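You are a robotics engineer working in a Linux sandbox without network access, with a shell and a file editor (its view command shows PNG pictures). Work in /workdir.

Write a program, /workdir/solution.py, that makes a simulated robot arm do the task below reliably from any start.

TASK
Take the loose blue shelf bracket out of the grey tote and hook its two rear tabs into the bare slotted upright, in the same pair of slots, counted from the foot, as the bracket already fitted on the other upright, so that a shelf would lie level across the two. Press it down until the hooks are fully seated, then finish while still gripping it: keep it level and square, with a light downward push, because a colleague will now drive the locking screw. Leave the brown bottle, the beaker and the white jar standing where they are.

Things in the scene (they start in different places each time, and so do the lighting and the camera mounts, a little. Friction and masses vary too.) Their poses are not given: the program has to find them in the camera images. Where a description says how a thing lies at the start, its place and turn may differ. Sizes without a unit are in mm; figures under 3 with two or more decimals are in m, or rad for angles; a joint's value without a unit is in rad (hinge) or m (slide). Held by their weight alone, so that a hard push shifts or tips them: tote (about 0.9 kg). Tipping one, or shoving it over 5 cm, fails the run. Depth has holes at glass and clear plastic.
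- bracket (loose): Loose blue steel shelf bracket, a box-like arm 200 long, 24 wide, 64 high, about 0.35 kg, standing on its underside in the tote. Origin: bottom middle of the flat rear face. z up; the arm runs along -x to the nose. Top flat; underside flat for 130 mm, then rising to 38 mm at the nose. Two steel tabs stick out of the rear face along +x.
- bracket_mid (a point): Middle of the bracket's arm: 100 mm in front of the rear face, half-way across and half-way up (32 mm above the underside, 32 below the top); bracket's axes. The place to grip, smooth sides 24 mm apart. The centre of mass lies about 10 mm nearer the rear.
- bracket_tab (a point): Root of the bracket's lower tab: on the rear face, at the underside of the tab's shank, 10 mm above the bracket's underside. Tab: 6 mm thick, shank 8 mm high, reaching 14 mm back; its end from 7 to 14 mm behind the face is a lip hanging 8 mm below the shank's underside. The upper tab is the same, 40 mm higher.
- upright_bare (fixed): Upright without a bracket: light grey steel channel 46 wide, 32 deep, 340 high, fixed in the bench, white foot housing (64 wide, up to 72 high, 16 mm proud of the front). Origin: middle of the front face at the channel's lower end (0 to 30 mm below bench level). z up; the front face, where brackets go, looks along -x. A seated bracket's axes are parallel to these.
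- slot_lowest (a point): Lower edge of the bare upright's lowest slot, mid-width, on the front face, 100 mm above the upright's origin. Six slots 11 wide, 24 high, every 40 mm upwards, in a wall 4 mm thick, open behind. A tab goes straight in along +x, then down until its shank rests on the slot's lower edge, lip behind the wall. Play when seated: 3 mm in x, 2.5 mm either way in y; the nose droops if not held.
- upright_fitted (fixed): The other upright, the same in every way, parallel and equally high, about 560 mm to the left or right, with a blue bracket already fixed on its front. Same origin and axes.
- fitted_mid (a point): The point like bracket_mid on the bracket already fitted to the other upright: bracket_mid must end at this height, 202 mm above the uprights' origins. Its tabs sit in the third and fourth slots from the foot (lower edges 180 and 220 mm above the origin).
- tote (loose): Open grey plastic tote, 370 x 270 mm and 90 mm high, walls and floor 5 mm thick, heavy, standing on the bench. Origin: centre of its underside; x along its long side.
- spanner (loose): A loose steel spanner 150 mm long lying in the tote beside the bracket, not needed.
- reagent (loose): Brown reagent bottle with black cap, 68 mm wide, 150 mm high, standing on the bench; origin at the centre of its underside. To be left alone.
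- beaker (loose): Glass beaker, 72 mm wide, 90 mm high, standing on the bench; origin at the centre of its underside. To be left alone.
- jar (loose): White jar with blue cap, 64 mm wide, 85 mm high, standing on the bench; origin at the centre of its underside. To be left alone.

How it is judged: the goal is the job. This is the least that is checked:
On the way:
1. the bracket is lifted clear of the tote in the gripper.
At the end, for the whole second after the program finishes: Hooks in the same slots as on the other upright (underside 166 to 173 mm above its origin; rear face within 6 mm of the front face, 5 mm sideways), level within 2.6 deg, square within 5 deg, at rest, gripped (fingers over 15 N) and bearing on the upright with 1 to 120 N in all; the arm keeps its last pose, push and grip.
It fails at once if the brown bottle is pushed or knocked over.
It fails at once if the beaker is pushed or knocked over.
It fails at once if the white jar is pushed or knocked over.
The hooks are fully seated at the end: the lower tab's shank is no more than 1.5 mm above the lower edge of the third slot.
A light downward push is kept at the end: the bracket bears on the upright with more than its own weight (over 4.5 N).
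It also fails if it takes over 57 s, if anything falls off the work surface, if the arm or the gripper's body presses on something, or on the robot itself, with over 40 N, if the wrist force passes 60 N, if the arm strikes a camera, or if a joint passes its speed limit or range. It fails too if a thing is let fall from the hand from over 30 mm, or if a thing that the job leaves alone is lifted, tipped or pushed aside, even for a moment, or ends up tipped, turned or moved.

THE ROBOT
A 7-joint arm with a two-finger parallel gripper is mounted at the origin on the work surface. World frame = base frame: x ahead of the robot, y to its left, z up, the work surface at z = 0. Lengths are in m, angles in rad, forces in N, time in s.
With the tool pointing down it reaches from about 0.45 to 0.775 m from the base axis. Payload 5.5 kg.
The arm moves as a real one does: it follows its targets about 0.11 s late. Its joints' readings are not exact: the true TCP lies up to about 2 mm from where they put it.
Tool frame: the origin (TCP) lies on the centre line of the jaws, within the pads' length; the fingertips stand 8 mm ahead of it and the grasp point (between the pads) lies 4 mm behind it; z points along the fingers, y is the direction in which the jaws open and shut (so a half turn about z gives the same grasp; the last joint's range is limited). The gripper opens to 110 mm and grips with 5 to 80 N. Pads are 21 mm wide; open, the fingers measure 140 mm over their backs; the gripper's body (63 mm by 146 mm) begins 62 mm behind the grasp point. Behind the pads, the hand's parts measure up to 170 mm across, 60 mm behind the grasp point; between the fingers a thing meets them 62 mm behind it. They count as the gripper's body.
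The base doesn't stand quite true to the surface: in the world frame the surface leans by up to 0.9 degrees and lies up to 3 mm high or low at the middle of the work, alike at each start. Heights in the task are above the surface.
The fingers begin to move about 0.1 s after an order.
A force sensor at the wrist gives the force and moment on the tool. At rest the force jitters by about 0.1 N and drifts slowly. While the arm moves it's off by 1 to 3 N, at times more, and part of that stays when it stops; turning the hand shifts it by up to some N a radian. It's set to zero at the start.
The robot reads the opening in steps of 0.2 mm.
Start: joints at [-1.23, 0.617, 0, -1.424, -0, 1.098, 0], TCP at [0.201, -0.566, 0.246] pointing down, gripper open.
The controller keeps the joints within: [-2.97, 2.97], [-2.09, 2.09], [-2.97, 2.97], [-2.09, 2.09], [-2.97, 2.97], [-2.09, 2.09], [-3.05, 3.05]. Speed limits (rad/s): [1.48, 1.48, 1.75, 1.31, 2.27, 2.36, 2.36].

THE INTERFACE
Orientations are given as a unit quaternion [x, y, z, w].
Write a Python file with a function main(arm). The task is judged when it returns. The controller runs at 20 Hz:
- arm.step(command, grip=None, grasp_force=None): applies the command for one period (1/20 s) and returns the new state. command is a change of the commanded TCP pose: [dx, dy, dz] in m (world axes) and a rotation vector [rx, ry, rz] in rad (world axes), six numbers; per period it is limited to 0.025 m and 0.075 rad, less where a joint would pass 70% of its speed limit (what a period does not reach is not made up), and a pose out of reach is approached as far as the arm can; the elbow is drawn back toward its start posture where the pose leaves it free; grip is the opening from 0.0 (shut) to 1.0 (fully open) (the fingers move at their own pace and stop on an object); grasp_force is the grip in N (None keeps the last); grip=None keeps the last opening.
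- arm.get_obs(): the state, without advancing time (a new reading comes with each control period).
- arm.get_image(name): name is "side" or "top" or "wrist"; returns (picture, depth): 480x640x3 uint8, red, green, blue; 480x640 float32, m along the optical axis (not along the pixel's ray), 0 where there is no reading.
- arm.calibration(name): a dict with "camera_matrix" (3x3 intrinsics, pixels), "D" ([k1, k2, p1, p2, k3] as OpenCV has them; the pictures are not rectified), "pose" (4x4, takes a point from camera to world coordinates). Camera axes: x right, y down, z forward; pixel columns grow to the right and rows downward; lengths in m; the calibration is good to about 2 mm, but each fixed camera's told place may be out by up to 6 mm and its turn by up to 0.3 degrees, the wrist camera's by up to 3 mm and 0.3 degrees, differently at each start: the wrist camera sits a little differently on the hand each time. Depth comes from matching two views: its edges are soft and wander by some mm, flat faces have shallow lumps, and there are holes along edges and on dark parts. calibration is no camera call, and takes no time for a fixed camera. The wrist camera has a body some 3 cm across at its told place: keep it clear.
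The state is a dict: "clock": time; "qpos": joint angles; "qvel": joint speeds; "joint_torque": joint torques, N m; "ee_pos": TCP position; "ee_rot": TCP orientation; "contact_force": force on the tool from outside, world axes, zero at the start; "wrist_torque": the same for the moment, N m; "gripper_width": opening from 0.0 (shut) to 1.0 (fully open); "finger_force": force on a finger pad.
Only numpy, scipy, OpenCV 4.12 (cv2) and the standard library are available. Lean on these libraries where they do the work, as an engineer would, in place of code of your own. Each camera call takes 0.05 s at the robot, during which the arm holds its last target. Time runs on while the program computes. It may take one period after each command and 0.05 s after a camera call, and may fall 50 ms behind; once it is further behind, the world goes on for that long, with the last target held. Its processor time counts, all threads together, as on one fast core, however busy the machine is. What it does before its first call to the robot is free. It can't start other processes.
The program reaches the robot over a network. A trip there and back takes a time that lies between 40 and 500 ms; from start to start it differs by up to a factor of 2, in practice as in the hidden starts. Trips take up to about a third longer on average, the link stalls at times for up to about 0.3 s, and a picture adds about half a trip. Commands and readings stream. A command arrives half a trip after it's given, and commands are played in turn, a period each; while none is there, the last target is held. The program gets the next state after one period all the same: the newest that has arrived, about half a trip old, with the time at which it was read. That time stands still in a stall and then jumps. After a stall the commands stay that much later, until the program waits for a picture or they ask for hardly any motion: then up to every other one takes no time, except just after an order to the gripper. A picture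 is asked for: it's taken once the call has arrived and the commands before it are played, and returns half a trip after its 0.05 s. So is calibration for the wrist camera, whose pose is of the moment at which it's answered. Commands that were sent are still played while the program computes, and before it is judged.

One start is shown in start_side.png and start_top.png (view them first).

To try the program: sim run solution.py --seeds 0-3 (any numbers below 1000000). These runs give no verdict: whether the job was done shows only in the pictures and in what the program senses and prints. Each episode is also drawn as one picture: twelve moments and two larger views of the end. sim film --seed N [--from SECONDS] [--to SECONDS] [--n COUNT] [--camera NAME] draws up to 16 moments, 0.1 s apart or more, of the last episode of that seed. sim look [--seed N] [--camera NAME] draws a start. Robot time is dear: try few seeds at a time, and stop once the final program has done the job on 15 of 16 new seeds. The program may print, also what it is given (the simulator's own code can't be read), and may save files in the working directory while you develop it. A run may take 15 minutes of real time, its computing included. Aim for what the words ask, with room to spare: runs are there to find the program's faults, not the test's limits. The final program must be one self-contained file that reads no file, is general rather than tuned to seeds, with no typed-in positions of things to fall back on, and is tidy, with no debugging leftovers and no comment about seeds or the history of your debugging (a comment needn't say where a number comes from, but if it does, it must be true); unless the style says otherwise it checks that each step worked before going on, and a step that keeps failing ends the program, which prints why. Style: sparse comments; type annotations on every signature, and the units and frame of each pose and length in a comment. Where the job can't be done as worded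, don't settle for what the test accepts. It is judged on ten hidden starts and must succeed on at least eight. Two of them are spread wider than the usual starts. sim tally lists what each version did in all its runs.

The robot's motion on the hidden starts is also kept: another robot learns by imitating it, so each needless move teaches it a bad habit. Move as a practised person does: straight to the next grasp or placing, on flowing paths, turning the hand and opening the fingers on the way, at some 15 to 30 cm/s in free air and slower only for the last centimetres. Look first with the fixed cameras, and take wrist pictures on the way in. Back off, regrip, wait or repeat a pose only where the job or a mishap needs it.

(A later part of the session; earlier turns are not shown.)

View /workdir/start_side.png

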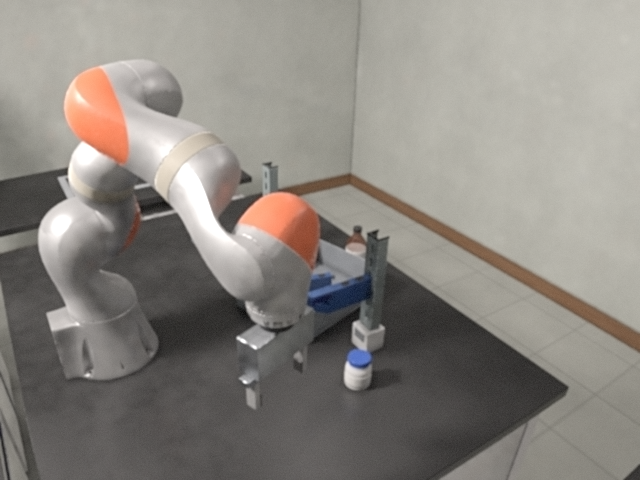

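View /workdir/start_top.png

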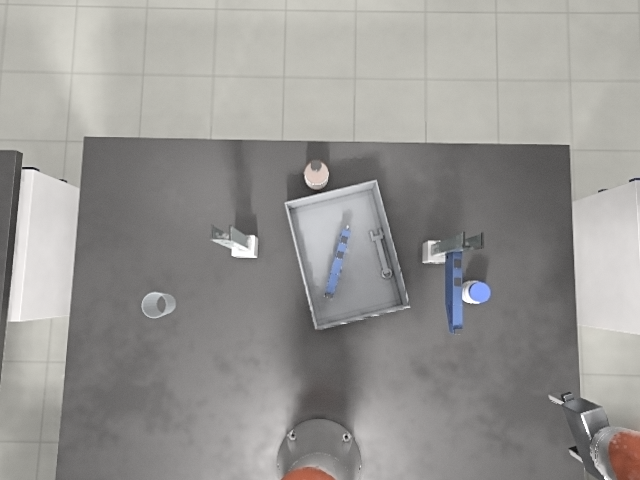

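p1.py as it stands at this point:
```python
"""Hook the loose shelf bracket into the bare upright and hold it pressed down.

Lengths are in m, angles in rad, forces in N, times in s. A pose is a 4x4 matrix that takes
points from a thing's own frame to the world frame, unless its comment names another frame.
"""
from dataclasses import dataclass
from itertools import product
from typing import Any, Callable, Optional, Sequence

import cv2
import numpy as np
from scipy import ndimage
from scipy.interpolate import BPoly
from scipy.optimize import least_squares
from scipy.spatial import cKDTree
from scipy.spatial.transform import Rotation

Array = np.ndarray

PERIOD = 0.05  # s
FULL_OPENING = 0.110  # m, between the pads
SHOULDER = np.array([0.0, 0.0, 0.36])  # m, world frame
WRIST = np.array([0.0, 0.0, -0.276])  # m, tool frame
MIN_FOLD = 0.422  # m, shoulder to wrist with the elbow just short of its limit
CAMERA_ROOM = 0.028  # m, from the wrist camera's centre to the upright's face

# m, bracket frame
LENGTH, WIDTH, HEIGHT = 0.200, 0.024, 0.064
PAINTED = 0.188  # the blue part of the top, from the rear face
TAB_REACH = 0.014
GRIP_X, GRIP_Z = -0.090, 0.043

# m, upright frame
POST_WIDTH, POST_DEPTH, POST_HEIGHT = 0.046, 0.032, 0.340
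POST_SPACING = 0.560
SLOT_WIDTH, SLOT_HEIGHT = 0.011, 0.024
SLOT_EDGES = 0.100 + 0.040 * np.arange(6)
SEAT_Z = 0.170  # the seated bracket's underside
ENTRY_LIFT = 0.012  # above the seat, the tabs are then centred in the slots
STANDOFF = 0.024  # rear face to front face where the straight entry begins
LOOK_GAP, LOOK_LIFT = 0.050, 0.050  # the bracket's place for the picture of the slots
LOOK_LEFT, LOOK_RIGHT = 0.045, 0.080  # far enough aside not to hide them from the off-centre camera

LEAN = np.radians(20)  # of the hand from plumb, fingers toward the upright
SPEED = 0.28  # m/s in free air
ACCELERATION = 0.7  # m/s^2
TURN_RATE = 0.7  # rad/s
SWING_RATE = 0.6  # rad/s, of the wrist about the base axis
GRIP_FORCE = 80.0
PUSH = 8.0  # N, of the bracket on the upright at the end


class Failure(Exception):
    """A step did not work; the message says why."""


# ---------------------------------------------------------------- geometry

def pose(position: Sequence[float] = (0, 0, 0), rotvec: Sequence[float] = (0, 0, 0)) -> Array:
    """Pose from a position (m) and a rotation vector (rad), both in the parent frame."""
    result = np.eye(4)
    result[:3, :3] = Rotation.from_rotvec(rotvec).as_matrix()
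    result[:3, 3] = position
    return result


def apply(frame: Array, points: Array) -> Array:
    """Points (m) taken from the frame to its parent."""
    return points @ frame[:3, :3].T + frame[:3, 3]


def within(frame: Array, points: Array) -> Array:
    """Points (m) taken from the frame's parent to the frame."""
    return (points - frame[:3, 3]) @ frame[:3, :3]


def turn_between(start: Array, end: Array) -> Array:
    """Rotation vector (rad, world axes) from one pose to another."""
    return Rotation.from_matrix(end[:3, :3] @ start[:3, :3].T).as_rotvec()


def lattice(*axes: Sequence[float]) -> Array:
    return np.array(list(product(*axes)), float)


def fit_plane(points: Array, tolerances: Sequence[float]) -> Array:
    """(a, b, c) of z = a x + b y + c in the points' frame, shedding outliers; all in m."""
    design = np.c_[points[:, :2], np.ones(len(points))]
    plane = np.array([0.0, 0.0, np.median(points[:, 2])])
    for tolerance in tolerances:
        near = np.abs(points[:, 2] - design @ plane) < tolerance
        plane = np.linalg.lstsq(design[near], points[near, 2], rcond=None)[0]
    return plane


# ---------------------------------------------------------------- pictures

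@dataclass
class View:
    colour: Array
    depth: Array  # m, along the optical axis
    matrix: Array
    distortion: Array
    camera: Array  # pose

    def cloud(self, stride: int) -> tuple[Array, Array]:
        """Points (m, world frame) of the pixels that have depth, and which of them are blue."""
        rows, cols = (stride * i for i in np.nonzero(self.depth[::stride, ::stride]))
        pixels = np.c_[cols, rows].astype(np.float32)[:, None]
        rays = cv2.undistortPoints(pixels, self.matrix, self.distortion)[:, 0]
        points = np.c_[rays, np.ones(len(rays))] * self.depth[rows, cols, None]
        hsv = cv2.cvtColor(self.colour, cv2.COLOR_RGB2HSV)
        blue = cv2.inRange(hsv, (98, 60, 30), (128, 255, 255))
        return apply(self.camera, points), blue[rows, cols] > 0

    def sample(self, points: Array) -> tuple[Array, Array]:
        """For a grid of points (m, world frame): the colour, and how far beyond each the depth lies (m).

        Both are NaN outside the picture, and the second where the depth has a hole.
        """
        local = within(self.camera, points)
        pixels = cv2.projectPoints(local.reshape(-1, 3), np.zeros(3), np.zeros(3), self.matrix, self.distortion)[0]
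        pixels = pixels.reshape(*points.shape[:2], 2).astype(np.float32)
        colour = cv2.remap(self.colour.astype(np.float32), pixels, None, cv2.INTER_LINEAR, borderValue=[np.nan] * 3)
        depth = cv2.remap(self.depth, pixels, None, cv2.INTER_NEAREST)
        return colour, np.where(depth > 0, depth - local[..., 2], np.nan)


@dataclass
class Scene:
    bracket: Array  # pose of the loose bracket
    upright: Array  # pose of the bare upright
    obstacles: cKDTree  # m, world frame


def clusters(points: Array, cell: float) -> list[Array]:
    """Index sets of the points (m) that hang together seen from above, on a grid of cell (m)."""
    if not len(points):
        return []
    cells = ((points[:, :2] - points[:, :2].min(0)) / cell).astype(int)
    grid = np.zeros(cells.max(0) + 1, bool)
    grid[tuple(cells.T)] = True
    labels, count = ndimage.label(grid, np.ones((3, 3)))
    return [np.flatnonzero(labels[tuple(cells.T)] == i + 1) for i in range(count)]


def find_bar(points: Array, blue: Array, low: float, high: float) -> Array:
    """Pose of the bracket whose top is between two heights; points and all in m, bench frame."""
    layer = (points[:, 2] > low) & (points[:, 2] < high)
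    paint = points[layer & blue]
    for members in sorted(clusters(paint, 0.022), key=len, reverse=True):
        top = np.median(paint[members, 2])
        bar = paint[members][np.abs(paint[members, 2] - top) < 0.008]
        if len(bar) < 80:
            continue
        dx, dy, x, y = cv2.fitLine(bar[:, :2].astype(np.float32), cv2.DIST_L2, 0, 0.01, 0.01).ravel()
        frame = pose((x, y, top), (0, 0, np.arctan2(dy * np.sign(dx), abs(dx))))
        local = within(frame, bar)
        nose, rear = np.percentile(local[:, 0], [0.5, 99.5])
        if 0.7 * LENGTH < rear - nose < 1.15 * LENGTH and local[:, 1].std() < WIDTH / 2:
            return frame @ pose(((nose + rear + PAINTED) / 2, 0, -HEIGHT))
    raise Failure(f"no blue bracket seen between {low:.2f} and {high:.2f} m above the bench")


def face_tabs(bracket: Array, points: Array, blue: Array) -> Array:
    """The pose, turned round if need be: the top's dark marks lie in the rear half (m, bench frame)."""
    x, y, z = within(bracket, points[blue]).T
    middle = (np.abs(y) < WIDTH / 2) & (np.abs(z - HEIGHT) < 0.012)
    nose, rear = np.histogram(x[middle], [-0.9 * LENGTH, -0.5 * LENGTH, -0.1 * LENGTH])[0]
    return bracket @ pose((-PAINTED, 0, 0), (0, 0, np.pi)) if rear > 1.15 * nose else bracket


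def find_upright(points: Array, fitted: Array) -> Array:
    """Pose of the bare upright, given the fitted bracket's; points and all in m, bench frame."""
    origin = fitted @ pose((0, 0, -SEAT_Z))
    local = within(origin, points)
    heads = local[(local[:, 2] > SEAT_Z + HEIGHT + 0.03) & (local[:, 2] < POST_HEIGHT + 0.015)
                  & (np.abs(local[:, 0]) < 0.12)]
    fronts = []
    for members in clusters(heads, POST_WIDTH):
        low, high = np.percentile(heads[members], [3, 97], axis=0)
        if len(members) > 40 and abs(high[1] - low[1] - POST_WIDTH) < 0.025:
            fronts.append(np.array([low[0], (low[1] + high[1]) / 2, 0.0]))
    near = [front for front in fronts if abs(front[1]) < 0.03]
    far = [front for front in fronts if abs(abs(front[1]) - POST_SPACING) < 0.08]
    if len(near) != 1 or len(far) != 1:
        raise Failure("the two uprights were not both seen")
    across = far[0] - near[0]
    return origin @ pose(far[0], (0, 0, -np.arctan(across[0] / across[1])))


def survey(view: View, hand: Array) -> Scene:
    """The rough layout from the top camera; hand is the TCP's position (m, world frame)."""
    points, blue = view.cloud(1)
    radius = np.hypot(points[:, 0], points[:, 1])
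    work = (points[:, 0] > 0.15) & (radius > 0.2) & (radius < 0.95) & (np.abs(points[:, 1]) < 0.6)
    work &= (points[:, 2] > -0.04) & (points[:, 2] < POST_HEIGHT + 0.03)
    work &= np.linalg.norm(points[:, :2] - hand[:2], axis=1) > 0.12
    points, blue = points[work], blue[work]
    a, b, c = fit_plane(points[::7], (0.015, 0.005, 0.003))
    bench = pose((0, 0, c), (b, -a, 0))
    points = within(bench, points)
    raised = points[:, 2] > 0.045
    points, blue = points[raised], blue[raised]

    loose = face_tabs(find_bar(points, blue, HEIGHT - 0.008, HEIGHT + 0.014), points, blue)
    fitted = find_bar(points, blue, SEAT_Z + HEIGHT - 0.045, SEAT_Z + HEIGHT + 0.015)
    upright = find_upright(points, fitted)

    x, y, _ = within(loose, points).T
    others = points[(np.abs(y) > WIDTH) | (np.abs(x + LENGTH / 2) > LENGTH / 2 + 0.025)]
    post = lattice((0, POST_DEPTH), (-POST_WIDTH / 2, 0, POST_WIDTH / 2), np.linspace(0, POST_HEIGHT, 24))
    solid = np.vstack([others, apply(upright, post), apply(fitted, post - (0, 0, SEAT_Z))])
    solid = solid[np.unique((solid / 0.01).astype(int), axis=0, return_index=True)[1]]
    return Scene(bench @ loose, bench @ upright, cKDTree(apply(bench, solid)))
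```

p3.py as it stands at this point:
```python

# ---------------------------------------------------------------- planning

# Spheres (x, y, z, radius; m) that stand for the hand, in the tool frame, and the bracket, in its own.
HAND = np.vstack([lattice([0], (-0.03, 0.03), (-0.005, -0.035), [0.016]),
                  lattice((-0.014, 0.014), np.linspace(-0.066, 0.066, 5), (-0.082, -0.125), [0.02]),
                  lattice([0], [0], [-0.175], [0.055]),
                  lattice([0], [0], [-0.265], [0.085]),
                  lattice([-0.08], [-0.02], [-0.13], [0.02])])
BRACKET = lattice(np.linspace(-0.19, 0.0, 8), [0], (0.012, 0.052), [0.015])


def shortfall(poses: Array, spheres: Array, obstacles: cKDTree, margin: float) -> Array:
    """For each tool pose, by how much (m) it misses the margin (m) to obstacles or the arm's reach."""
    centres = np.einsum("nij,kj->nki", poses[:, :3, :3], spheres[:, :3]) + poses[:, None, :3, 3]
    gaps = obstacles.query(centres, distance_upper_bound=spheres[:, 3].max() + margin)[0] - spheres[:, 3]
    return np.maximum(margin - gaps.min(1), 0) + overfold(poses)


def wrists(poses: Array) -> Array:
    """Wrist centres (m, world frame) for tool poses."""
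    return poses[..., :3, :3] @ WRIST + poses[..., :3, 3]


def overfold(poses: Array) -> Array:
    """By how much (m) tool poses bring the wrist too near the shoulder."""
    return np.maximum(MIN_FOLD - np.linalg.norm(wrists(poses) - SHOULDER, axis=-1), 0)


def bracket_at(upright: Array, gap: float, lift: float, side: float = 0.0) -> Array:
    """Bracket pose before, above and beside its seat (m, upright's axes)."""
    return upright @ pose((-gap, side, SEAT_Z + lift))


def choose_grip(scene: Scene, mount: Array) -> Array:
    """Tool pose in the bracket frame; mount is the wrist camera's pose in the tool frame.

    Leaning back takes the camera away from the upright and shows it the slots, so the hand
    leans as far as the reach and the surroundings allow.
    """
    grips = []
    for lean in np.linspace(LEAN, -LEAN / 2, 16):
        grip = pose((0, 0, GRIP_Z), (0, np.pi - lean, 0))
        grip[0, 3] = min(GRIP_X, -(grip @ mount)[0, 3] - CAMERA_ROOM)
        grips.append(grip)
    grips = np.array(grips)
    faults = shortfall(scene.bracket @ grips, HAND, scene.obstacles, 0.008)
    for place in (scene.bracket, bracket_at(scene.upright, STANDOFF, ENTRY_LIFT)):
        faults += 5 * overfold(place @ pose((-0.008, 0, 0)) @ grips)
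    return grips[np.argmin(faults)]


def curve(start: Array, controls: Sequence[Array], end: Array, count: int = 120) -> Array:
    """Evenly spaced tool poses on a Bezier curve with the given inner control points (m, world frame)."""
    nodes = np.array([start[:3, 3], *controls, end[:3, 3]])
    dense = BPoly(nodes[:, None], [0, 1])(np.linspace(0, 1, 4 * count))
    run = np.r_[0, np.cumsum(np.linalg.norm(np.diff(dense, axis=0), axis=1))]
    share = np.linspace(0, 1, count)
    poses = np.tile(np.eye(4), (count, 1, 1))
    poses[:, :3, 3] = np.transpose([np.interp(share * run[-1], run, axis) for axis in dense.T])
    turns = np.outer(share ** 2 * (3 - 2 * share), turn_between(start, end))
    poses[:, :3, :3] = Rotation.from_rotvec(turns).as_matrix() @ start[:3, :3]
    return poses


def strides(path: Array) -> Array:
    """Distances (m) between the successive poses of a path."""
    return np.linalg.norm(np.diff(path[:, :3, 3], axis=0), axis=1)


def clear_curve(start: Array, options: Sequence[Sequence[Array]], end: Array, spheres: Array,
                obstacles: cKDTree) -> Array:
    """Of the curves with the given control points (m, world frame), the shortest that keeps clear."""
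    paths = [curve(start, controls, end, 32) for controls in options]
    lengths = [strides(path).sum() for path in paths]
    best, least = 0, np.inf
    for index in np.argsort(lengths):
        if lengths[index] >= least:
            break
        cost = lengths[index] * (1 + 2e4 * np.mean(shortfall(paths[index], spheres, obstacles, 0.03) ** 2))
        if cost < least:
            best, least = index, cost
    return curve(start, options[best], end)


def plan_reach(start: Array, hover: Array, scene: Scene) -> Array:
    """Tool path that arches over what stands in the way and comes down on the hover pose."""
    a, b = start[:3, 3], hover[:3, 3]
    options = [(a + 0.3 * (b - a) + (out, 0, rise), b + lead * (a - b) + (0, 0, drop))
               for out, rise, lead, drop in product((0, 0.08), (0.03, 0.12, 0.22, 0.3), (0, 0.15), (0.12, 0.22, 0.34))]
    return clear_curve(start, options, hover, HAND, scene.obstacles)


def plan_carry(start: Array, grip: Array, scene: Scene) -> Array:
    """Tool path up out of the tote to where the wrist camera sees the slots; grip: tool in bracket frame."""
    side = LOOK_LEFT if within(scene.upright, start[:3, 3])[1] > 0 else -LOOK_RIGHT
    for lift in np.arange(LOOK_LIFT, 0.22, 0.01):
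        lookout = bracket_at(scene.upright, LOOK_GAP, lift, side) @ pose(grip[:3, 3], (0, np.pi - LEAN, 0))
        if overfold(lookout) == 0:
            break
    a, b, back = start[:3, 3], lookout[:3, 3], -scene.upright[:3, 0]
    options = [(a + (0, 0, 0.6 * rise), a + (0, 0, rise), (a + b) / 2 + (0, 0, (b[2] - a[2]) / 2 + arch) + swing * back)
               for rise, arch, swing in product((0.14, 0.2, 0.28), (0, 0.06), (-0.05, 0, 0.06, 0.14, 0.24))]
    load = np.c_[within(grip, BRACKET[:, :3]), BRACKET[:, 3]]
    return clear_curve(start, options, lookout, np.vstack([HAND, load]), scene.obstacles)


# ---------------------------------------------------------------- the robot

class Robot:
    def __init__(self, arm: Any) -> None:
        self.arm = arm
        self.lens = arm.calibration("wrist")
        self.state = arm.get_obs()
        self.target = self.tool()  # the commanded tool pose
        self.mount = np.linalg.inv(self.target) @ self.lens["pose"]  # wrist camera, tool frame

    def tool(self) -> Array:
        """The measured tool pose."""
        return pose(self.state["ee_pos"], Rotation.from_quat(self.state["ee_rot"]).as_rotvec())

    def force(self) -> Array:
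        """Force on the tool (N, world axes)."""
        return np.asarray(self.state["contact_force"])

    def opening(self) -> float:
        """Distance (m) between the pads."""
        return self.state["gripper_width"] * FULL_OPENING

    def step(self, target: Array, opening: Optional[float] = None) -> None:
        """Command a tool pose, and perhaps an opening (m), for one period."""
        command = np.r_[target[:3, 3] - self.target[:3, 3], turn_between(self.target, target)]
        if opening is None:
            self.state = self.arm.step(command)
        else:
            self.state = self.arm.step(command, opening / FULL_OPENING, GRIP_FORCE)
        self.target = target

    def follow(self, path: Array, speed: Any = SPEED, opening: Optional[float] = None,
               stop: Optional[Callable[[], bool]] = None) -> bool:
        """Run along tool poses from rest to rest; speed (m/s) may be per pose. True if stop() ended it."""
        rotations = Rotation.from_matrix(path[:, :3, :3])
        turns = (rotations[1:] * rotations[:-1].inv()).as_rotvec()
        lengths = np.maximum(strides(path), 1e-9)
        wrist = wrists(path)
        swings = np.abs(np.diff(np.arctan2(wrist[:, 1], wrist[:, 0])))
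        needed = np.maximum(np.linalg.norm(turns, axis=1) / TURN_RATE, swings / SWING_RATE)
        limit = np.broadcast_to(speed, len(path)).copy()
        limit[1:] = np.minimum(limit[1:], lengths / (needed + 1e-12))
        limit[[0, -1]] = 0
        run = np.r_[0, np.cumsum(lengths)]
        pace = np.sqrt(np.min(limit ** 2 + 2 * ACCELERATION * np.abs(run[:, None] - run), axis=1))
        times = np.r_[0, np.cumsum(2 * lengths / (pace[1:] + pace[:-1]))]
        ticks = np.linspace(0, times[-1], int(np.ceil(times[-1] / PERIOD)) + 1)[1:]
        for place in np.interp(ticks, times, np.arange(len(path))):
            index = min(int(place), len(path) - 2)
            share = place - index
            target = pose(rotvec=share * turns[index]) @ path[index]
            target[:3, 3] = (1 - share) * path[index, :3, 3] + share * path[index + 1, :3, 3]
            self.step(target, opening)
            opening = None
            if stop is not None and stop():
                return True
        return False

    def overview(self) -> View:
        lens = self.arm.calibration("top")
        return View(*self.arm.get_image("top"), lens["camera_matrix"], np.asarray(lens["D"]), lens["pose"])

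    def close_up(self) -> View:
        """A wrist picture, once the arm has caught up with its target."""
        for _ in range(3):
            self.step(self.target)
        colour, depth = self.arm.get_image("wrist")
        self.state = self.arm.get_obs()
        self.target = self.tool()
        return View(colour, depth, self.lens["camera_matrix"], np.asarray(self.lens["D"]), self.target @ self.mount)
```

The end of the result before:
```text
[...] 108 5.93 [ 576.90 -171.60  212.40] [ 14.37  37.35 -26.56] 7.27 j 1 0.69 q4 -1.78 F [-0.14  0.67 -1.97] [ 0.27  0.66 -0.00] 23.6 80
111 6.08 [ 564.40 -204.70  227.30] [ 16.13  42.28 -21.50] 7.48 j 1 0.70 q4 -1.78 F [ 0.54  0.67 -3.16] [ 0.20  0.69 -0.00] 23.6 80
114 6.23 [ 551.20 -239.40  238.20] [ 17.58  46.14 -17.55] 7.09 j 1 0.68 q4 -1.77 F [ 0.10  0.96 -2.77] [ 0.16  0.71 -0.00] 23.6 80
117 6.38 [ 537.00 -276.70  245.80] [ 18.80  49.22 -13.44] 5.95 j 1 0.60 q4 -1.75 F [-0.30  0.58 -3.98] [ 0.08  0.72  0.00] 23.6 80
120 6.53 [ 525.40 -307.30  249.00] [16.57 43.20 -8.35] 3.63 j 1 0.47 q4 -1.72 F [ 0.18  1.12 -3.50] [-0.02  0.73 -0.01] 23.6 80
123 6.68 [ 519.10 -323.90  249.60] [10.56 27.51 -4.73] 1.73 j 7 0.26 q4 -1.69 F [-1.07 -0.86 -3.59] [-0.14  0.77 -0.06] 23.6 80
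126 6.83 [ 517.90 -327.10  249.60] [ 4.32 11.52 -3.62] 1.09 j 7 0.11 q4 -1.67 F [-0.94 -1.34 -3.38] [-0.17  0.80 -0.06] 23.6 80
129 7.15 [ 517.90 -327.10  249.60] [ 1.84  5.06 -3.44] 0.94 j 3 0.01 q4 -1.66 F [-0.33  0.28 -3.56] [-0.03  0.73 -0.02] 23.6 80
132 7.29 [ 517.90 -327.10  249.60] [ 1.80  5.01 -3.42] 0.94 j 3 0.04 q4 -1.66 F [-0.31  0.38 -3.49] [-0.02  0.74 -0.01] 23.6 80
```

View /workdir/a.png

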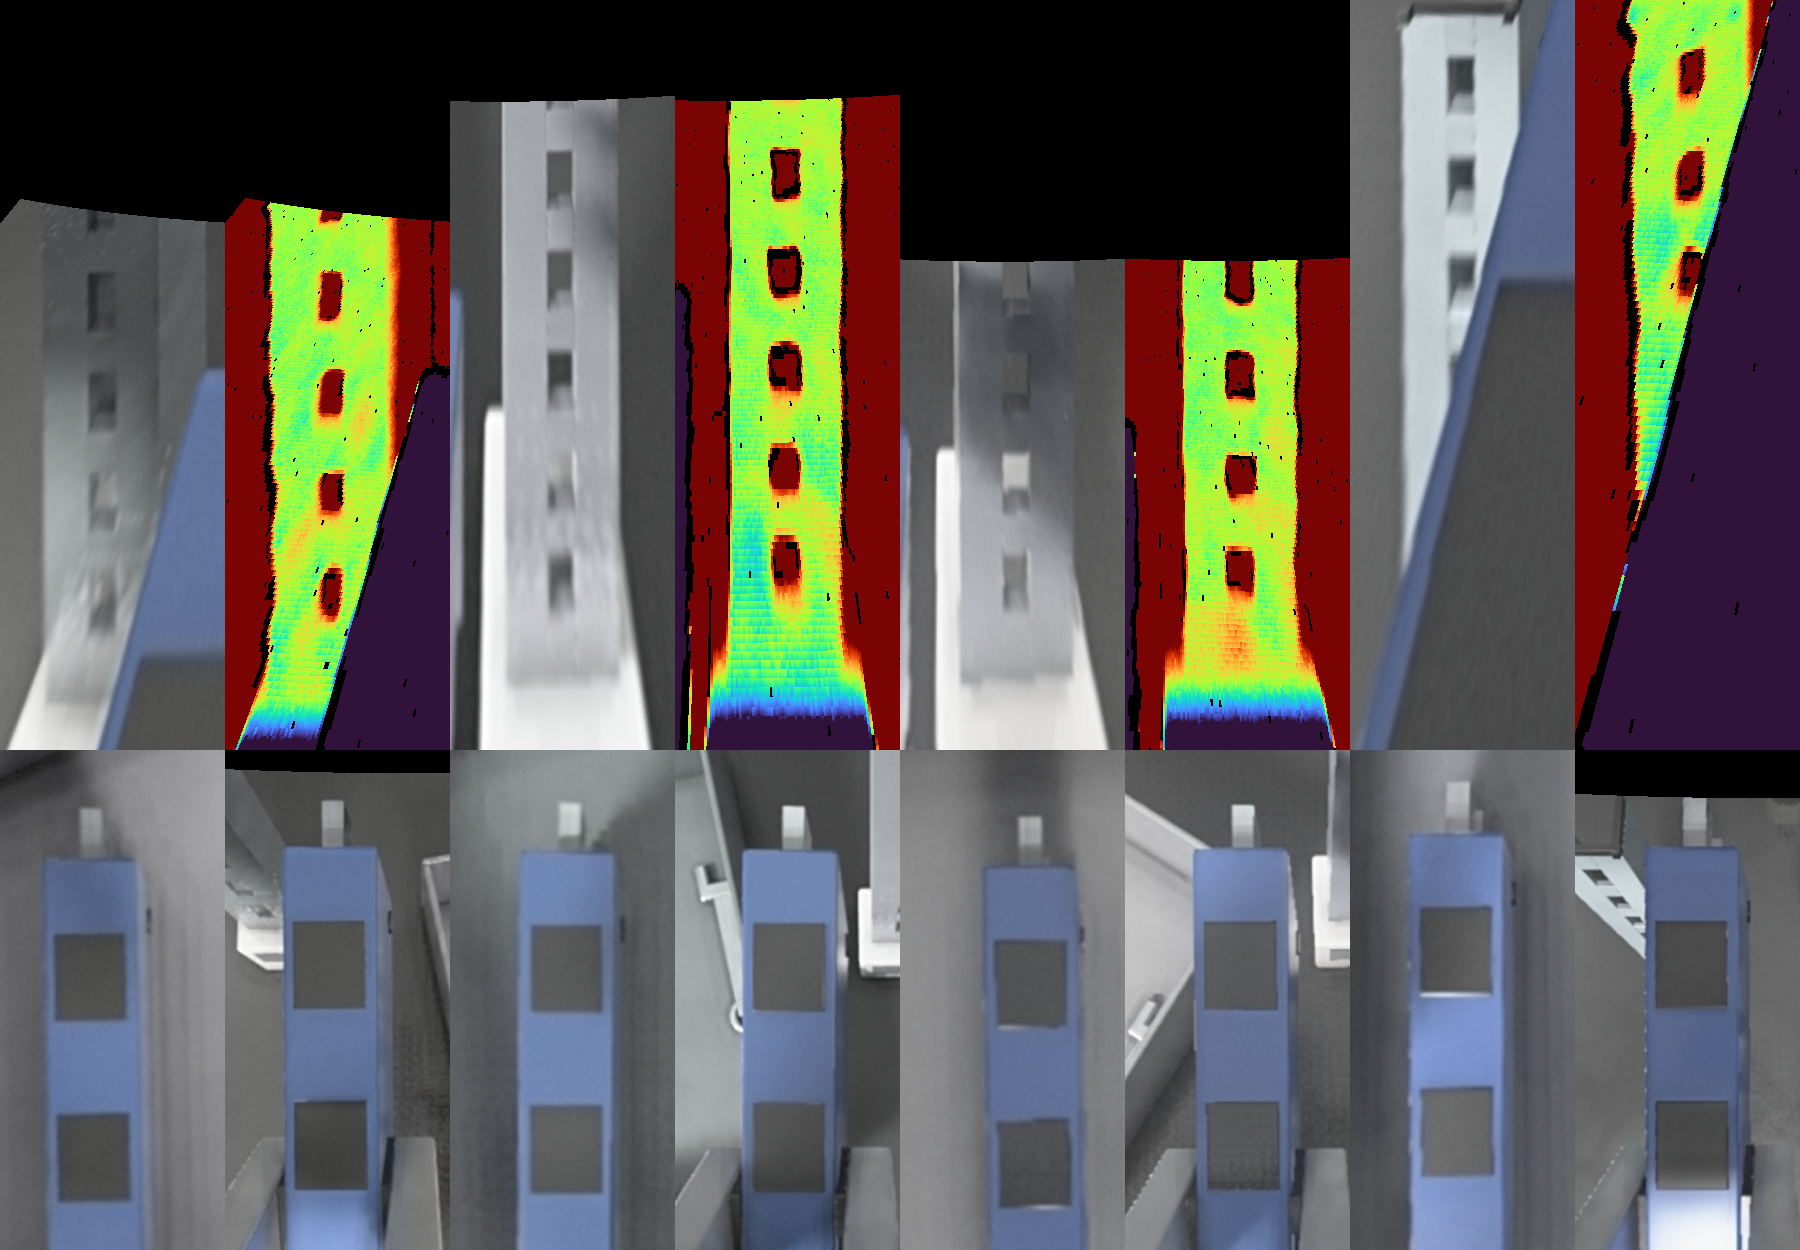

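```bash
cd /workdir; python3 - <<'E'
import pickle,numpy as np
np.set_printoptions(precision=2,suppress=True,linewidth=220,floatmode='fixed',sign=' ')
for k in ('0.47117','0.46771'):
    log,im,cal=pickle.load(open(f'data/run_{k}.pkl','rb'))
    for i,(c,o) in enumerate(log):
        if i%5==0: print(i,o['qpos'],o['qvel'])
E
```

```text
0 [-1.23  0.62 -0.00 -1.42 -0.00  1.10  0.00] [-0.00  0.00  0.00  0.00 -0.00  0.00 -0.00]
5 [-1.22  0.61  0.00 -1.44 -0.00  1.09  0.01] [ 0.11 -0.09  0.01 -0.15 -0.01 -0.07  0.12]
10 [-1.16  0.57  0.01 -1.51 -0.01  1.06  0.07] [ 0.33 -0.25  0.07 -0.41 -0.03 -0.21  0.30]
15 [-1.07  0.50  0.03 -1.62 -0.01  0.99  0.14] [ 0.38 -0.26  0.11 -0.41 -0.05 -0.28  0.28]
20 [-0.97  0.44  0.06 -1.71 -0.03  0.92  0.21] [ 0.41 -0.21  0.13 -0.34 -0.08 -0.31  0.26]
25 [-0.87  0.40  0.09 -1.78 -0.05  0.84  0.27] [ 0.45 -0.14  0.11 -0.26 -0.13 -0.32  0.28]
30 [-0.75  0.37  0.12 -1.84 -0.10  0.76  0.35] [ 0.50 -0.05  0.08 -0.16 -0.21 -0.32  0.34]
35 [-0.62  0.38  0.13 -1.86 -0.16  0.69  0.44] [ 0.57  0.06  0.00 -0.06 -0.28 -0.29  0.40]
40 [-0.46  0.41  0.12 -1.86 -0.24  0.62  0.56] [ 0.62  0.19 -0.09  0.06 -0.33 -0.24  0.47]
45 [-0.30  0.47  0.09 -1.83 -0.31  0.56  0.68] [ 0.64  0.32 -0.19  0.18 -0.28 -0.20  0.46]
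50 [-0.15  0.57  0.03 -1.78 -0.37  0.51  0.79] [ 0.55  0.44 -0.23  0.25 -0.16 -0.19  0.40]
55 [-0.06  0.65 -0.01 -1.73 -0.39  0.48  0.85] [ 0.21  0.23 -0.13  0.12  0.00 -0.10  0.13]
60 [-0.02  0.68 -0.04 -1.71 -0.37  0.46  0.86] [ 0.00 -0.00 -0.00  0.00  0.01 -0.00 -0.00]
65 [-0.01  0.70 -0.05 -1.72 -0.37  0.44  0.86] [ 0.08  0.19 -0.12 -0.04  0.01 -0.23  0.05]
70 [ 0.01  0.77 -0.09 -1.73 -0.37  0.35  0.88] [ 0.12  0.34 -0.17 -0.03  0.01 -0.37  0.09]
75 [ 0.04  0.83 -0.13 -1.73 -0.36  0.29  0.89] [ 0.05  0.10 -0.07  0.00  0.06 -0.11 -0.02]
80 [ 0.04  0.84 -0.14 -1.73 -0.34  0.28  0.88] [ 0.02  0.00 -0.03  0.00  0.07 -0.01 -0.05]
85 [ 0.05  0.84 -0.14 -1.73 -0.32  0.28  0.86] [ 0.02  0.00 -0.02  0.00  0.06 -0.00 -0.05]
90 [ 0.05  0.84 -0.15 -1.73 -0.31  0.28  0.85] [ 0.02  0.00 -0.02  0.00  0.06 -0.00 -0.05]
95 [ 0.05  0.83 -0.15 -1.73 -0.30  0.29  0.84] [-0.02 -0.17  0.03 -0.03  0.05  0.13 -0.11]
100 [ 0.02  0.74 -0.12 -1.74 -0.29  0.35  0.77] [-0.32 -0.52  0.29 -0.08  0.00  0.35 -0.53]
105 [-0.13  0.61  0.00 -1.77 -0.28  0.43  0.55] [-0.87 -0.48  0.62 -0.10  0.14  0.27 -1.20]
110 [-0.38  0.53  0.17 -1.78 -0.22  0.49  0.22] [-1.04 -0.21  0.67 -0.01  0.27  0.21 -1.37]
115 [-0.62  0.50  0.32 -1.77 -0.15  0.55 -0.13] [-0.97 -0.03  0.52  0.12  0.37  0.28 -1.45]
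120 [-0.85  0.51  0.42 -1.72 -0.06  0.63 -0.47] [-0.70  0.10  0.23  0.23  0.27  0.31 -1.11]
125 [-0.95  0.53  0.44 -1.68 -0.01  0.68 -0.65] [-0.18  0.06 -0.04  0.11  0.12  0.11 -0.36]
130 [-0.96  0.53  0.41 -1.66  0.02  0.69 -0.69] [ 0.01 -0.00 -0.02  0.00  0.01  0.00 -0.01]
0 [-1.23  0.62 -0.00 -1.42  0.00  1.10 -0.00] [-0.00 -0.00  0.00  0.00 -0.00 -0.00  0.00]
5 [-1.23  0.61  0.00 -1.43 -0.00  1.10  0.00] [ 0.05 -0.09  0.01 -0.09 -0.00 -0.00  0.05]
10 [-1.19  0.55  0.01 -1.49 -0.00  1.09  0.03] [ 0.21 -0.36  0.06 -0.40 -0.03 -0.05  0.14]
15 [-1.13  0.44  0.04 -1.62 -0.01  1.07  0.06] [ 0.27 -0.42  0.15 -0.50 -0.04 -0.11  0.02]
20 [-1.06  0.35  0.08 -1.74 -0.02  1.04  0.04] [ 0.28 -0.34  0.21 -0.45 -0.03 -0.15 -0.11]
25 [-0.99  0.27  0.14 -1.84 -0.03  1.00  0.01] [ 0.29 -0.24  0.22 -0.36 -0.02 -0.17 -0.16]
30 [-0.92  0.23  0.19 -1.91 -0.03  0.95 -0.03] [ 0.29 -0.14  0.22 -0.27 -0.02 -0.19 -0.15]
35 [-0.84  0.21  0.24 -1.97 -0.04  0.91 -0.06] [ 0.35 -0.04  0.19 -0.21 -0.04 -0.22 -0.12]
40 [-0.75  0.21  0.29 -2.02 -0.06  0.85 -0.08] [ 0.36  0.08  0.25 -0.15 -0.13 -0.27  0.00]
45 [-0.64  0.25  0.34 -2.04 -0.10  0.77 -0.06] [ 0.49  0.24  0.13 -0.06 -0.22 -0.32  0.17]
50 [-0.51  0.33  0.36 -2.05 -0.17  0.69  0.00] [ 0.59  0.38 -0.02  0.02 -0.31 -0.36  0.35]
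55 [-0.36  0.44  0.33 -2.03 -0.24  0.60  0.10] [ 0.52  0.42 -0.16  0.07 -0.27 -0.33  0.41]
60 [-0.27  0.51  0.29 -2.02 -0.28  0.54  0.17] [ 0.20  0.12 -0.14  0.03  0.01 -0.11  0.06]
65 [-0.24  0.51  0.26 -2.02 -0.26  0.53  0.16] [ 0.00  0.00 -0.00  0.00  0.00  0.00 -0.00]
70 [-0.23  0.52  0.25 -2.02 -0.27  0.52  0.16] [ 0.09  0.15 -0.10 -0.01 -0.04 -0.17  0.04]
75 [-0.20  0.59  0.21 -2.02 -0.29  0.44  0.18] [ 0.20  0.41 -0.24  0.01 -0.10 -0.41  0.10]
80 [-0.16  0.68  0.16 -2.01 -0.31  0.36  0.20] [ 0.10  0.23 -0.11  0.03 -0.05 -0.21  0.05]
85 [-0.14  0.70  0.15 -2.01 -0.30  0.34  0.20] [ 0.03  0.00 -0.03  0.00  0.06 -0.01 -0.05]
90 [-0.14  0.70  0.14 -2.01 -0.29  0.34  0.19] [ 0.00 -0.00 -0.00 -0.00  0.00 -0.00 -0.00]
95 [-0.14  0.70  0.14 -2.01 -0.29  0.34  0.19] [ 0.00  0.00  0.00 -0.00  0.00 -0.00  0.00]
100 [-0.15  0.68  0.15 -2.01 -0.28  0.36  0.19] [-0.07 -0.24  0.09 -0.03  0.08  0.21 -0.07]
105 [-0.17  0.58  0.18 -2.02 -0.25  0.44  0.16] [-0.09 -0.60  0.16 -0.06  0.21  0.44 -0.08]
110 [-0.17  0.40  0.21 -2.04 -0.19  0.56  0.16] [ 0.10 -0.67  0.04 -0.07  0.22  0.40  0.08]
115 [-0.13  0.23  0.22 -2.05 -0.15  0.66  0.21] [ 0.19 -0.64  0.04 -0.03  0.10  0.39  0.30]
120 [-0.07  0.09  0.23 -2.06 -0.13  0.75  0.30] [ 0.28 -0.60  0.06  0.00  0.01  0.41  0.45]
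125 [ 0.00 -0.06  0.26 -2.05 -0.14  0.86  0.44] [ 0.30 -0.51  0.16  0.02 -0.05  0.42  0.56]
130 [ 0.07 -0.17  0.31 -2.05 -0.15  0.95  0.57] [ 0.26 -0.33  0.20 -0.03 -0.03  0.29  0.50]
135 [ 0.13 -0.22  0.35 -2.07 -0.15  1.00  0.67] [ 0.24 -0.16  0.10 -0.06 -0.03  0.13  0.34]
140 [ 0.19 -0.24  0.34 -2.07 -0.17  1.02  0.72] [ 0.00  0.00 -0.00  0.00 -0.00  0.00 -0.00]
```

```bash
cd /workdir; python3 - <<'E'
s=open('p1.py').read()
a=s.index("    def sample(");b=s.index("\n\n@dataclass\nclass Scene")
s=s[:a]+'''    def flatten(self, plane: Array, width: float, height: float) -> tuple[Array, Array]:
        """Square-on view, CELL to a pixel, of width x height (m) of a pose's x-y plane from its origin.

        Gives the colour and how far (m) beyond the plane the depth lies; NaN where unknown.
        """
        homography = (np.linalg.inv(self.camera) @ plane)[:3, [0, 1, 3]] * (CELL, CELL, 1)
        maps = cv2.initUndistortRectifyMap(self.matrix, self.distortion, np.linalg.inv(homography), np.eye(3),
                                           (cells(width), cells(height)), cv2.CV_32FC1)
        colour = cv2.remap(self.colour.astype(np.float32), *maps, cv2.INTER_LINEAR, borderValue=[np.nan] * 3)
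        depth = cv2.remap(self.depth, *maps, cv2.INTER_NEAREST)
        rows, cols = np.indices(depth.shape)
        expected = homography[2, 0] * cols + homography[2, 1] * rows + homography[2, 2]
        return colour, np.where(depth > 0, depth - expected, np.nan)
'''+s[b:]
s=s.replace('''@dataclass
class View''','''def cells(length: float) -> int:
    """A length (m) in pixels of a flattened view."""
    return round(length / CELL)


@dataclass
class View''')
s=s.replace('''    cells = ((points[:, :2] - points[:, :2].min(0)) / cell).astype(int)
    grid = np.zeros(cells.max(0) + 1, bool)
    grid[tuple(cells.T)] = True''','''    places = ((points[:, :2] - points[:, :2].min(0)) / cell).astype(int)
    grid = np.zeros(places.max(0) + 1, bool)
    grid[tuple(places.T)] = True''').replace("labels[tuple(cells.T)]","labels[tuple(places.T)]")
s=s.replace("\n# m, bracket frame\n","CELL = 0.0005  # m, pixel size of a flattened view\n\n# m, bracket frame\n")
s=s.replace("TAB_REACH =","MARKS_X, MARK_LENGTH, MARK_WIDTH = (-0.029, -0.074), 0.022, 0.018  # the dark marks on the top\nTAB_REACH =")
s=s.replace("SWING_RATE = 0.6  # rad/s, of the wrist about the base axis","BASE_RATE = 0.85  # rad/s, of the first joint\nBASE_SHARE = 0.45  # the first joint's part in turning the hand against the arm\nCREEP = 0.006  # m/s where a touch is expected")
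open('p1.py','w').write(s)
s=open('p3.py').read()
s=s.replace('''        swings = np.abs(np.diff(np.arctan2(wrist[:, 1], wrist[:, 0])))
''','''        swings = np.diff(np.arctan2(wrist[:, 1], wrist[:, 0]))
        base_turns = np.abs(swings + BASE_SHARE * (swings - turns[:, 2]))
''').replace("swings / SWING_RATE","base_turns / BASE_RATE")
open('p3.py','w').write(s)
E
cat > p2.py <<'E'

def summit(values: Array) -> float:
    """Index of the highest value, to a fraction of a step."""
    i = int(np.clip(np.argmax(values), 1, len(values) - 2))
    before, top, after = values[i - 1:i + 2]
    return i + float(np.clip((after - before) / (2 * (2 * top - before - after) + 1e-12), -1, 1))


def match(image: Array, template: Array, method: int) -> tuple[Array, float]:
    """Where the template's centre fits a flattened view best (x, y in m from its origin), and how well."""
    scores = cv2.matchTemplate(image.astype(np.float32), template.astype(np.float32), method)
    _, best, _, (col, row) = cv2.minMaxLoc(scores)
    corner = np.array([summit(scores[row]), summit(scores[:, col])])
    return (corner + (np.array(template.shape[::-1]) - 1) / 2) * CELL, best


def locate_bracket(view: View, guess: Array) -> Array:
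    """The bracket's pose from a wrist picture: its top from the depth, the rest from the dark marks."""
    points, blue = view.cloud(3)
    local = within(guess, points[blue])
    top = local[(np.abs(local - (-0.06, 0, HEIGHT)) < (0.08, 0.035, 0.018)).all(1)]
    if len(top) < 100:
        raise Failure("the wrist camera does not see the bracket")
    slope, _, height = fit_plane(top * (1, 0, 1), (0.005, 0.002, 0.001))
    face = guess @ pose((0, 0, height), (0, -np.arctan(slope), 0))

    reach = 0.036
    template = np.pad(np.zeros((cells(MARK_WIDTH), cells(MARK_LENGTH))), ((4, 4), (10, 10)), constant_values=1)
    marks = []
    for x in MARKS_X:
        colour, _ = view.flatten(face @ pose((x - reach, -reach, 0)), 2 * reach, 2 * reach)
        paint = np.nan_to_num(2 * colour[..., 2] - colour[..., 0])  # high on blue and on glare
        centre, score = match(paint, template, cv2.TM_CCOEFF_NORMED)
        if score < 0.55:
            raise Failure("the marks on the bracket were not found")
        marks.append(centre + (x - reach, -reach))
        DBG('mark',score)
    along = marks[0] - marks[1]
    DBG('len',np.linalg.norm(along)*1e3)
    if abs(np.linalg.norm(along) - (MARKS_X[0] - MARKS_X[1])) > 0.004:
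        raise Failure("the marks found do not fit the bracket")
    return face @ pose((*marks[0], 0), (0, 0, np.arctan2(along[1], along[0]))) @ pose((-MARKS_X[0], 0, -HEIGHT))


def edge_shift(edges: Array, stretches: Sequence[tuple[float, float, float]]) -> float:
    """Shift (m) along a flattened view's x that best lays stretches (x, from y, to y; m) on its edges."""
    shifts = np.arange(-5, 6)
    total = np.zeros(len(shifts))
    for x, start, end in stretches:
        profile = edges[max(cells(start), 0):cells(end)].sum(0)
        total += np.interp(x / CELL + shifts, np.arange(len(profile)), profile)
    return (summit(total) + shifts[0]) * CELL if 0 < np.argmax(total) < len(shifts) - 1 else 0.0


def locate_upright(view: View, guess: Array) -> Array:
    """The upright's pose from a wrist picture: face and slots from the depth, sharpened by colour edges."""
    local = within(guess, view.cloud(2)[0])
    near = local[(np.abs(local - (0, 0, 0.22)) < (0.022, 0.035, 0.11)).all(1), 0]
    if len(near) < 150:
        raise Failure("the wrist camera does not see the upright")
    counts, bins = np.histogram(near, np.arange(-0.022, 0.022, 0.001))
    front = np.median(near[np.abs(near - bins[np.argmax(counts)] - 0.0005) < 0.002])

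    # Flattened, x runs across the face and y up it.
    slack, rim, foot = 0.018, 0.005, 0.085
    half = POST_WIDTH / 2 + rim
    plane = pose((front, -half - slack, foot - slack))
    plane[:3, :3] = np.roll(np.eye(3), 1, axis=0)
    colour, beyond = view.flatten(guess @ plane, 2 * (half + slack), POST_HEIGHT - foot + 2 * slack)
    solid = (np.abs(beyond) < 0.007).astype(float) - (beyond > 0.007)
    template = np.full((cells(POST_HEIGHT - foot), cells(2 * half)), -1.0)
    template[:, cells(rim):-cells(rim)] = 1
    for edge in SLOT_EDGES - foot:  # seen from above, a slot's sill fills its lowest part
        template[cells(edge + 0.004):cells(edge + SLOT_HEIGHT),
                 cells(half - SLOT_WIDTH / 2):cells(half + SLOT_WIDTH / 2)] = -1
    (middle, centre), score = match(solid, template - template.mean(0) * (template.mean(0) ** 2 < 1), cv2.TM_CCORR)
    DBG('area',score*CELL**2*1e6)
    if score * CELL ** 2 < 0.04 * POST_WIDTH:
        raise Failure("the upright's slots were not found")
    origin = centre - (POST_HEIGHT + foot) / 2

    grey = cv2.GaussianBlur(colour.mean(2), (0, 0), 1.0)
    grey[ndimage.maximum_filter(beyond < -0.015, 13)] = np.nan
    along, across = np.sqrt(np.abs(np.nan_to_num(np.gradient(grey))))
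    tops = origin + SLOT_EDGES + SLOT_HEIGHT
    sides = [(middle + sign * POST_WIDTH / 2, tops[0], tops[-1]) for sign in (-1, 1)]
    sides += [(middle + sign * SLOT_WIDTH / 2, top - SLOT_HEIGHT, top) for sign in (-1, 1) for top in tops]
    m0,o0=middle,origin #DBG
    middle += edge_shift(across, sides)
    origin += edge_shift(along.T, [(top, middle - SLOT_WIDTH / 2, middle + SLOT_WIDTH / 2) for top in tops])
    DBG('shift',(middle-m0)*1e3,(origin-o0)*1e3)
    return guess @ pose(apply(plane, np.array([middle, origin, 0])))

E
cat > p4.py <<'E'

# ---------------------------------------------------------------- the job

def pick(robot: Robot, bracket: Array, grip: Array) -> None:
    """From the hover pose, look, go down and grip. bracket: rough pose; grip: tool in bracket frame."""
    hover = robot.target
    for _ in range(ATTEMPTS):
        bracket = locate_bracket(robot.close_up(), bracket)
        rest = robot.force()
        path = curve(robot.target, [(bracket @ grip)[:3, 3] + (0, 0, HOVER / 2)], bracket @ grip)
        speed = np.where(path[:, 2, 3] - path[-1, 2, 3] > 0.03, SPEED, 0.1)
        if not robot.follow(path, speed, stop=lambda: np.linalg.norm(robot.force() - rest) > 10):
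            robot.step(robot.target)
            for _ in range(30):
                robot.step(robot.target, 0.0)
                if robot.holding():
                    return
        robot.follow(curve(robot.target, [], hover), opening=APPROACH_OPENING)
    raise Failure("the bracket could not be gripped")


def held_bracket(robot: Robot, view: View, grip: Array) -> Array:
    """The tool's pose in the bracket frame as the wrist camera sees it; grip is the expected one."""
    if not robot.holding():
        raise Failure("the bracket is no longer in the gripper")
    expected = robot.target @ np.linalg.inv(grip)
    return np.linalg.inv(locate_bracket(view, expected)) @ robot.target


def enter(robot: Robot, upright: Array, grip: Array) -> Optional[Array]:
    """Put the tabs through the slots until the rear face touches. grip: tool in bracket frame.

    Returns the force reading (N, world axes) with the bracket hanging free, or None if it did not go in.
    """
    inward = upright[:3, 0]
    lead, mouth, end = (bracket_at(upright, gap, ENTRY_LIFT) @ grip for gap in (LOOK_GAP, STANDOFF, -0.005))
    path = np.concatenate([curve(robot.target, [lead[:3, 3]] * 2, mouth), curve(mouth, [], end)[1:]])
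    gaps = (end[:3, 3] - path[:, :3, 3]) @ inward - 0.005
    speed = np.interp(gaps, (0.002, 0.005, TAB_REACH - 0.004, TAB_REACH - 0.002, TAB_REACH + 0.001, STANDOFF, LOOK_GAP),
                      (CREEP, 0.03, 0.03, 0.012, 0.012, 0.06, 0.2))
    readings = [robot.force()] * 10

    def touched() -> bool:
        readings.append(robot.force())
        change = readings[-1] - np.median(readings[-11:-2], axis=0)
        slow = (mouth[:3, 3] - robot.tool()[:3, 3]) @ inward < -0.007
        return -change @ inward > (TOUCH if slow else 3 * TOUCH) or np.linalg.norm(readings[-1] - readings[0]) > 15

    if not (robot.follow(path, speed, stop=touched) or robot.dwell(6, touched)):
        return None
    contact = robot.tool()
    gap = -within(upright, (contact @ np.linalg.inv(grip))[:3, 3])[0]
    DBG('touch gap',gap*1e3,len(robot.arm.log))
    overrun = (robot.target[:3, 3] - contact[:3, 3]) @ inward
    robot.step(pose(-(overrun + SEAT_GAP) * inward) @ robot.target)
    return np.median(readings[-7:-2], axis=0) if gap < 0.005 else None


def seat(robot: Robot, upright: Array, grip: Array, free: Array) -> bool:
    up = upright[:3, 2]
    def push(): return (robot.force() - free) @ up
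    def height(): return within(upright, (robot.tool() @ np.linalg.inv(grip))[:3, 3])[2] - SEAT_Z
    path = curve(robot.target, [], pose(-(ENTRY_LIFT + 0.005) * up) @ robot.target)
    speed = np.interp(np.linspace(ENTRY_LIFT, -0.005, len(path)), (0.002, 0.006), (CREEP/2, 0.025))
    robot.follow(path, speed, stop=lambda: push() > TOUCH and height()<.0095)
    DBG('seat h',height()*1e3,len(robot.arm.log))
    robot.step(pose(((robot.tool()[:3,3]-robot.target[:3,3])@up)*up)@robot.target)
    for i in range(50):
        robot.step(pose(-up*np.clip((PUSH-push())*1e-5,-1e-4,1e-4))@robot.target)
    robot.dwell(20)
    return True


def main(arm: Any) -> None:
    robot = Robot(arm)
    scene = survey(robot.overview(), robot.target[:3, 3])
    grip = choose_grip(scene, robot.mount)
    robot.follow(plan_reach(robot.target, pose((0, 0, HOVER)) @ scene.bracket @ grip, scene), opening=APPROACH_OPENING)
    pick(robot, scene.bracket, grip)
    robot.follow(plan_carry(robot.target, grip, scene))
    view = robot.close_up()
    grip = held_bracket(robot, view, grip)
    upright = locate_upright(view, scene.upright)
    free = enter(robot, upright, grip)
    seat(robot, upright, grip, free)
    g2 = held_bracket(robot, robot.close_up(), grip)
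    d=grip@np.linalg.inv(g2);DBG('slip',*d[:3,3]*1e3,*np.degrees(turn_between(np.eye(4),d)))
E
python3 - <<'E'
s=open('p1.py').read()
s=s.replace("GRIP_FORCE =","HOVER = 0.09  # m above the grasp, for the picture of the bracket\nAPPROACH_OPENING = 0.046  # m\nATTEMPTS = 3\nTOUCH = 2.5  # N\nGRIP_FORCE =")
s=s.replace("STANDOFF =","SEAT_GAP = 0.0012  # rear face to front face, within the hooks' play\nSTANDOFF =")
open('p1.py','w').write(s)
s=open('p3.py').read()
s=s.replace('''    def opening(self) -> float:
        """Distance (m) between the pads."""
        return self.state["gripper_width"] * FULL_OPENING
''','''    def holding(self) -> bool:
        width = self.state["gripper_width"] * FULL_OPENING
        return abs(width - WIDTH) < 0.003 and self.state["finger_force"] > GRIP_FORCE / 2
''')
s=s.replace('''    def follow(''','''    def dwell(self, periods: int, stop: Optional[Callable[[], bool]] = None) -> bool:
        """Hold the target. True if stop() ended it."""
        for _ in range(periods):
            self.step(self.target)
            if stop is not None and stop():
                return True
        return False

    def follow(''').replace('''        for _ in range(3):
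            self.step(self.target)
''','''        self.dwell(3)
''')
open('p3.py','w').write(s)
E
echo "
def DBG(n,*a): print(n,*['%.2f'%x for x in a],end=' | ')" >> rec.py
cat > t3.py <<'E'
import pickle,glob,os,time,sys
def DBG(n,*a): print(n,*['%.2f'%x for x in a],end=' | ')
exec(open('p1.py').read()+open('p2.py').read()+open('p3.py').read())
np.set_printoptions(precision=2,suppress=True,linewidth=200)
TT=lambda o:pose(o['ee_pos'],Rotation.from_quat(o['ee_rot']).as_rotvec())
def df(a,b): d=np.linalg.inv(a)@b;print(d[:3,3]*1e3,np.degrees(turn_between(np.eye(4),d)))
tiles=[]
for f in sorted(glob.glob('data/run*'),key=os.path.getmtime)[-int(sys.argv[1]):]:
    print(f)
    log,im,cal=pickle.load(open(f,'rb'));c=cal['top'][0];w,o=cal['wrist'];M=np.linalg.inv(TT(o))@w['pose']
    s=survey(View(*im[0][1],c['camera_matrix'],c['D'],c['pose']),o['ee_pos']);g=choose_grip(s,M)
    V=[View(*i[1],w['camera_matrix'],w['D'],TT(i[2])@M) for i in im[1:]]
    df(s.bracket,locate_bracket(V[0],s.bracket));B=TT(im[2][2])@np.linalg.inv(g);t=time.time();df(B,locate_bracket(V[1],B))
    U=locate_upright(V[1],s.upright);print(round(time.time()-t,3),end=' ');df(s.upright,U)
    pl=pose((0,-.035,.06));pl[:3,:3]=np.roll(np.eye(3),1,0)
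    I=cv2.resize(np.uint8(np.nan_to_num(V[1].flatten(U@pl,.07,.29)[0])),None,fx=2,fy=2)
    P=lambda y,z:(round((y+.035)*4000+.5),round((z-.06)*4000+.5))
    for e in SLOT_EDGES:
        for y in(-.023,-.0055,.0055,.023):
            for z in (e,e+.024):cv2.circle(I,P(y,z),1,(255,0,0),-1)
    tiles.append(I[::-1,::-1,::-1])
cv2.imwrite('a.png',np.hstack(tiles))
E
python3 t3.py 4
```

View /workdir/a.png

```text
data/run_0.49756.pkl
mark 0.93 | mark 0.95 | len 45.33 | [-2.33  5.97 -6.09] [-0.   -0.18  0.99]
mark 0.97 | mark 0.96 | len 45.06 | [0.5  2.32 0.32] [-0.   -0.09  0.51]
area 7558.59 | shift 1.56 -0.79 | 0.041 [-1.92  4.55 -2.83] [ 0. -0.  0.]
data/run_0.48050.pkl
mark 0.94 | mark 0.95 | len 45.17 | [-0.83 -1.32  2.29] [-0.    0.18 -0.34]
mark 0.95 | mark 0.90 | len 45.26 | [-0.56 -0.58 -0.84] [-0.    0.26 -0.17]
area 10312.79 | shift 0.08 -1.84 | 0.041 [4.68 1.16 5.56] [-0. -0. -0.]
data/run_0.47117.pkl
mark 0.95 | mark 0.94 | len 44.98 | [-4.24 -4.01  3.16] [0.   0.05 1.26]
mark 0.96 | mark 0.96 | len 45.10 | [ 0.14 -0.41 -0.2 ] [0.   0.01 0.79]
area 7557.37 | shift -0.37 -0.83 | 0.041 [ 0.01 -1.39  4.59] [ 0. -0. -0.]
data/run_0.46771.pkl
mark 0.92 | mark 0.95 | len 45.68 | [4.69 2.18 4.82] [-0.   -0.3   0.71]
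mark 0.97 | mark 0.88 | len 44.82 | [ 0.68 -0.74 -0.01] [-0.   -0.26  0.36]
area 5436.46 | shift 1.86 0.00 | 0.04 [2.33 0.86 6.8 ] [ 0. -0. -0.]
```

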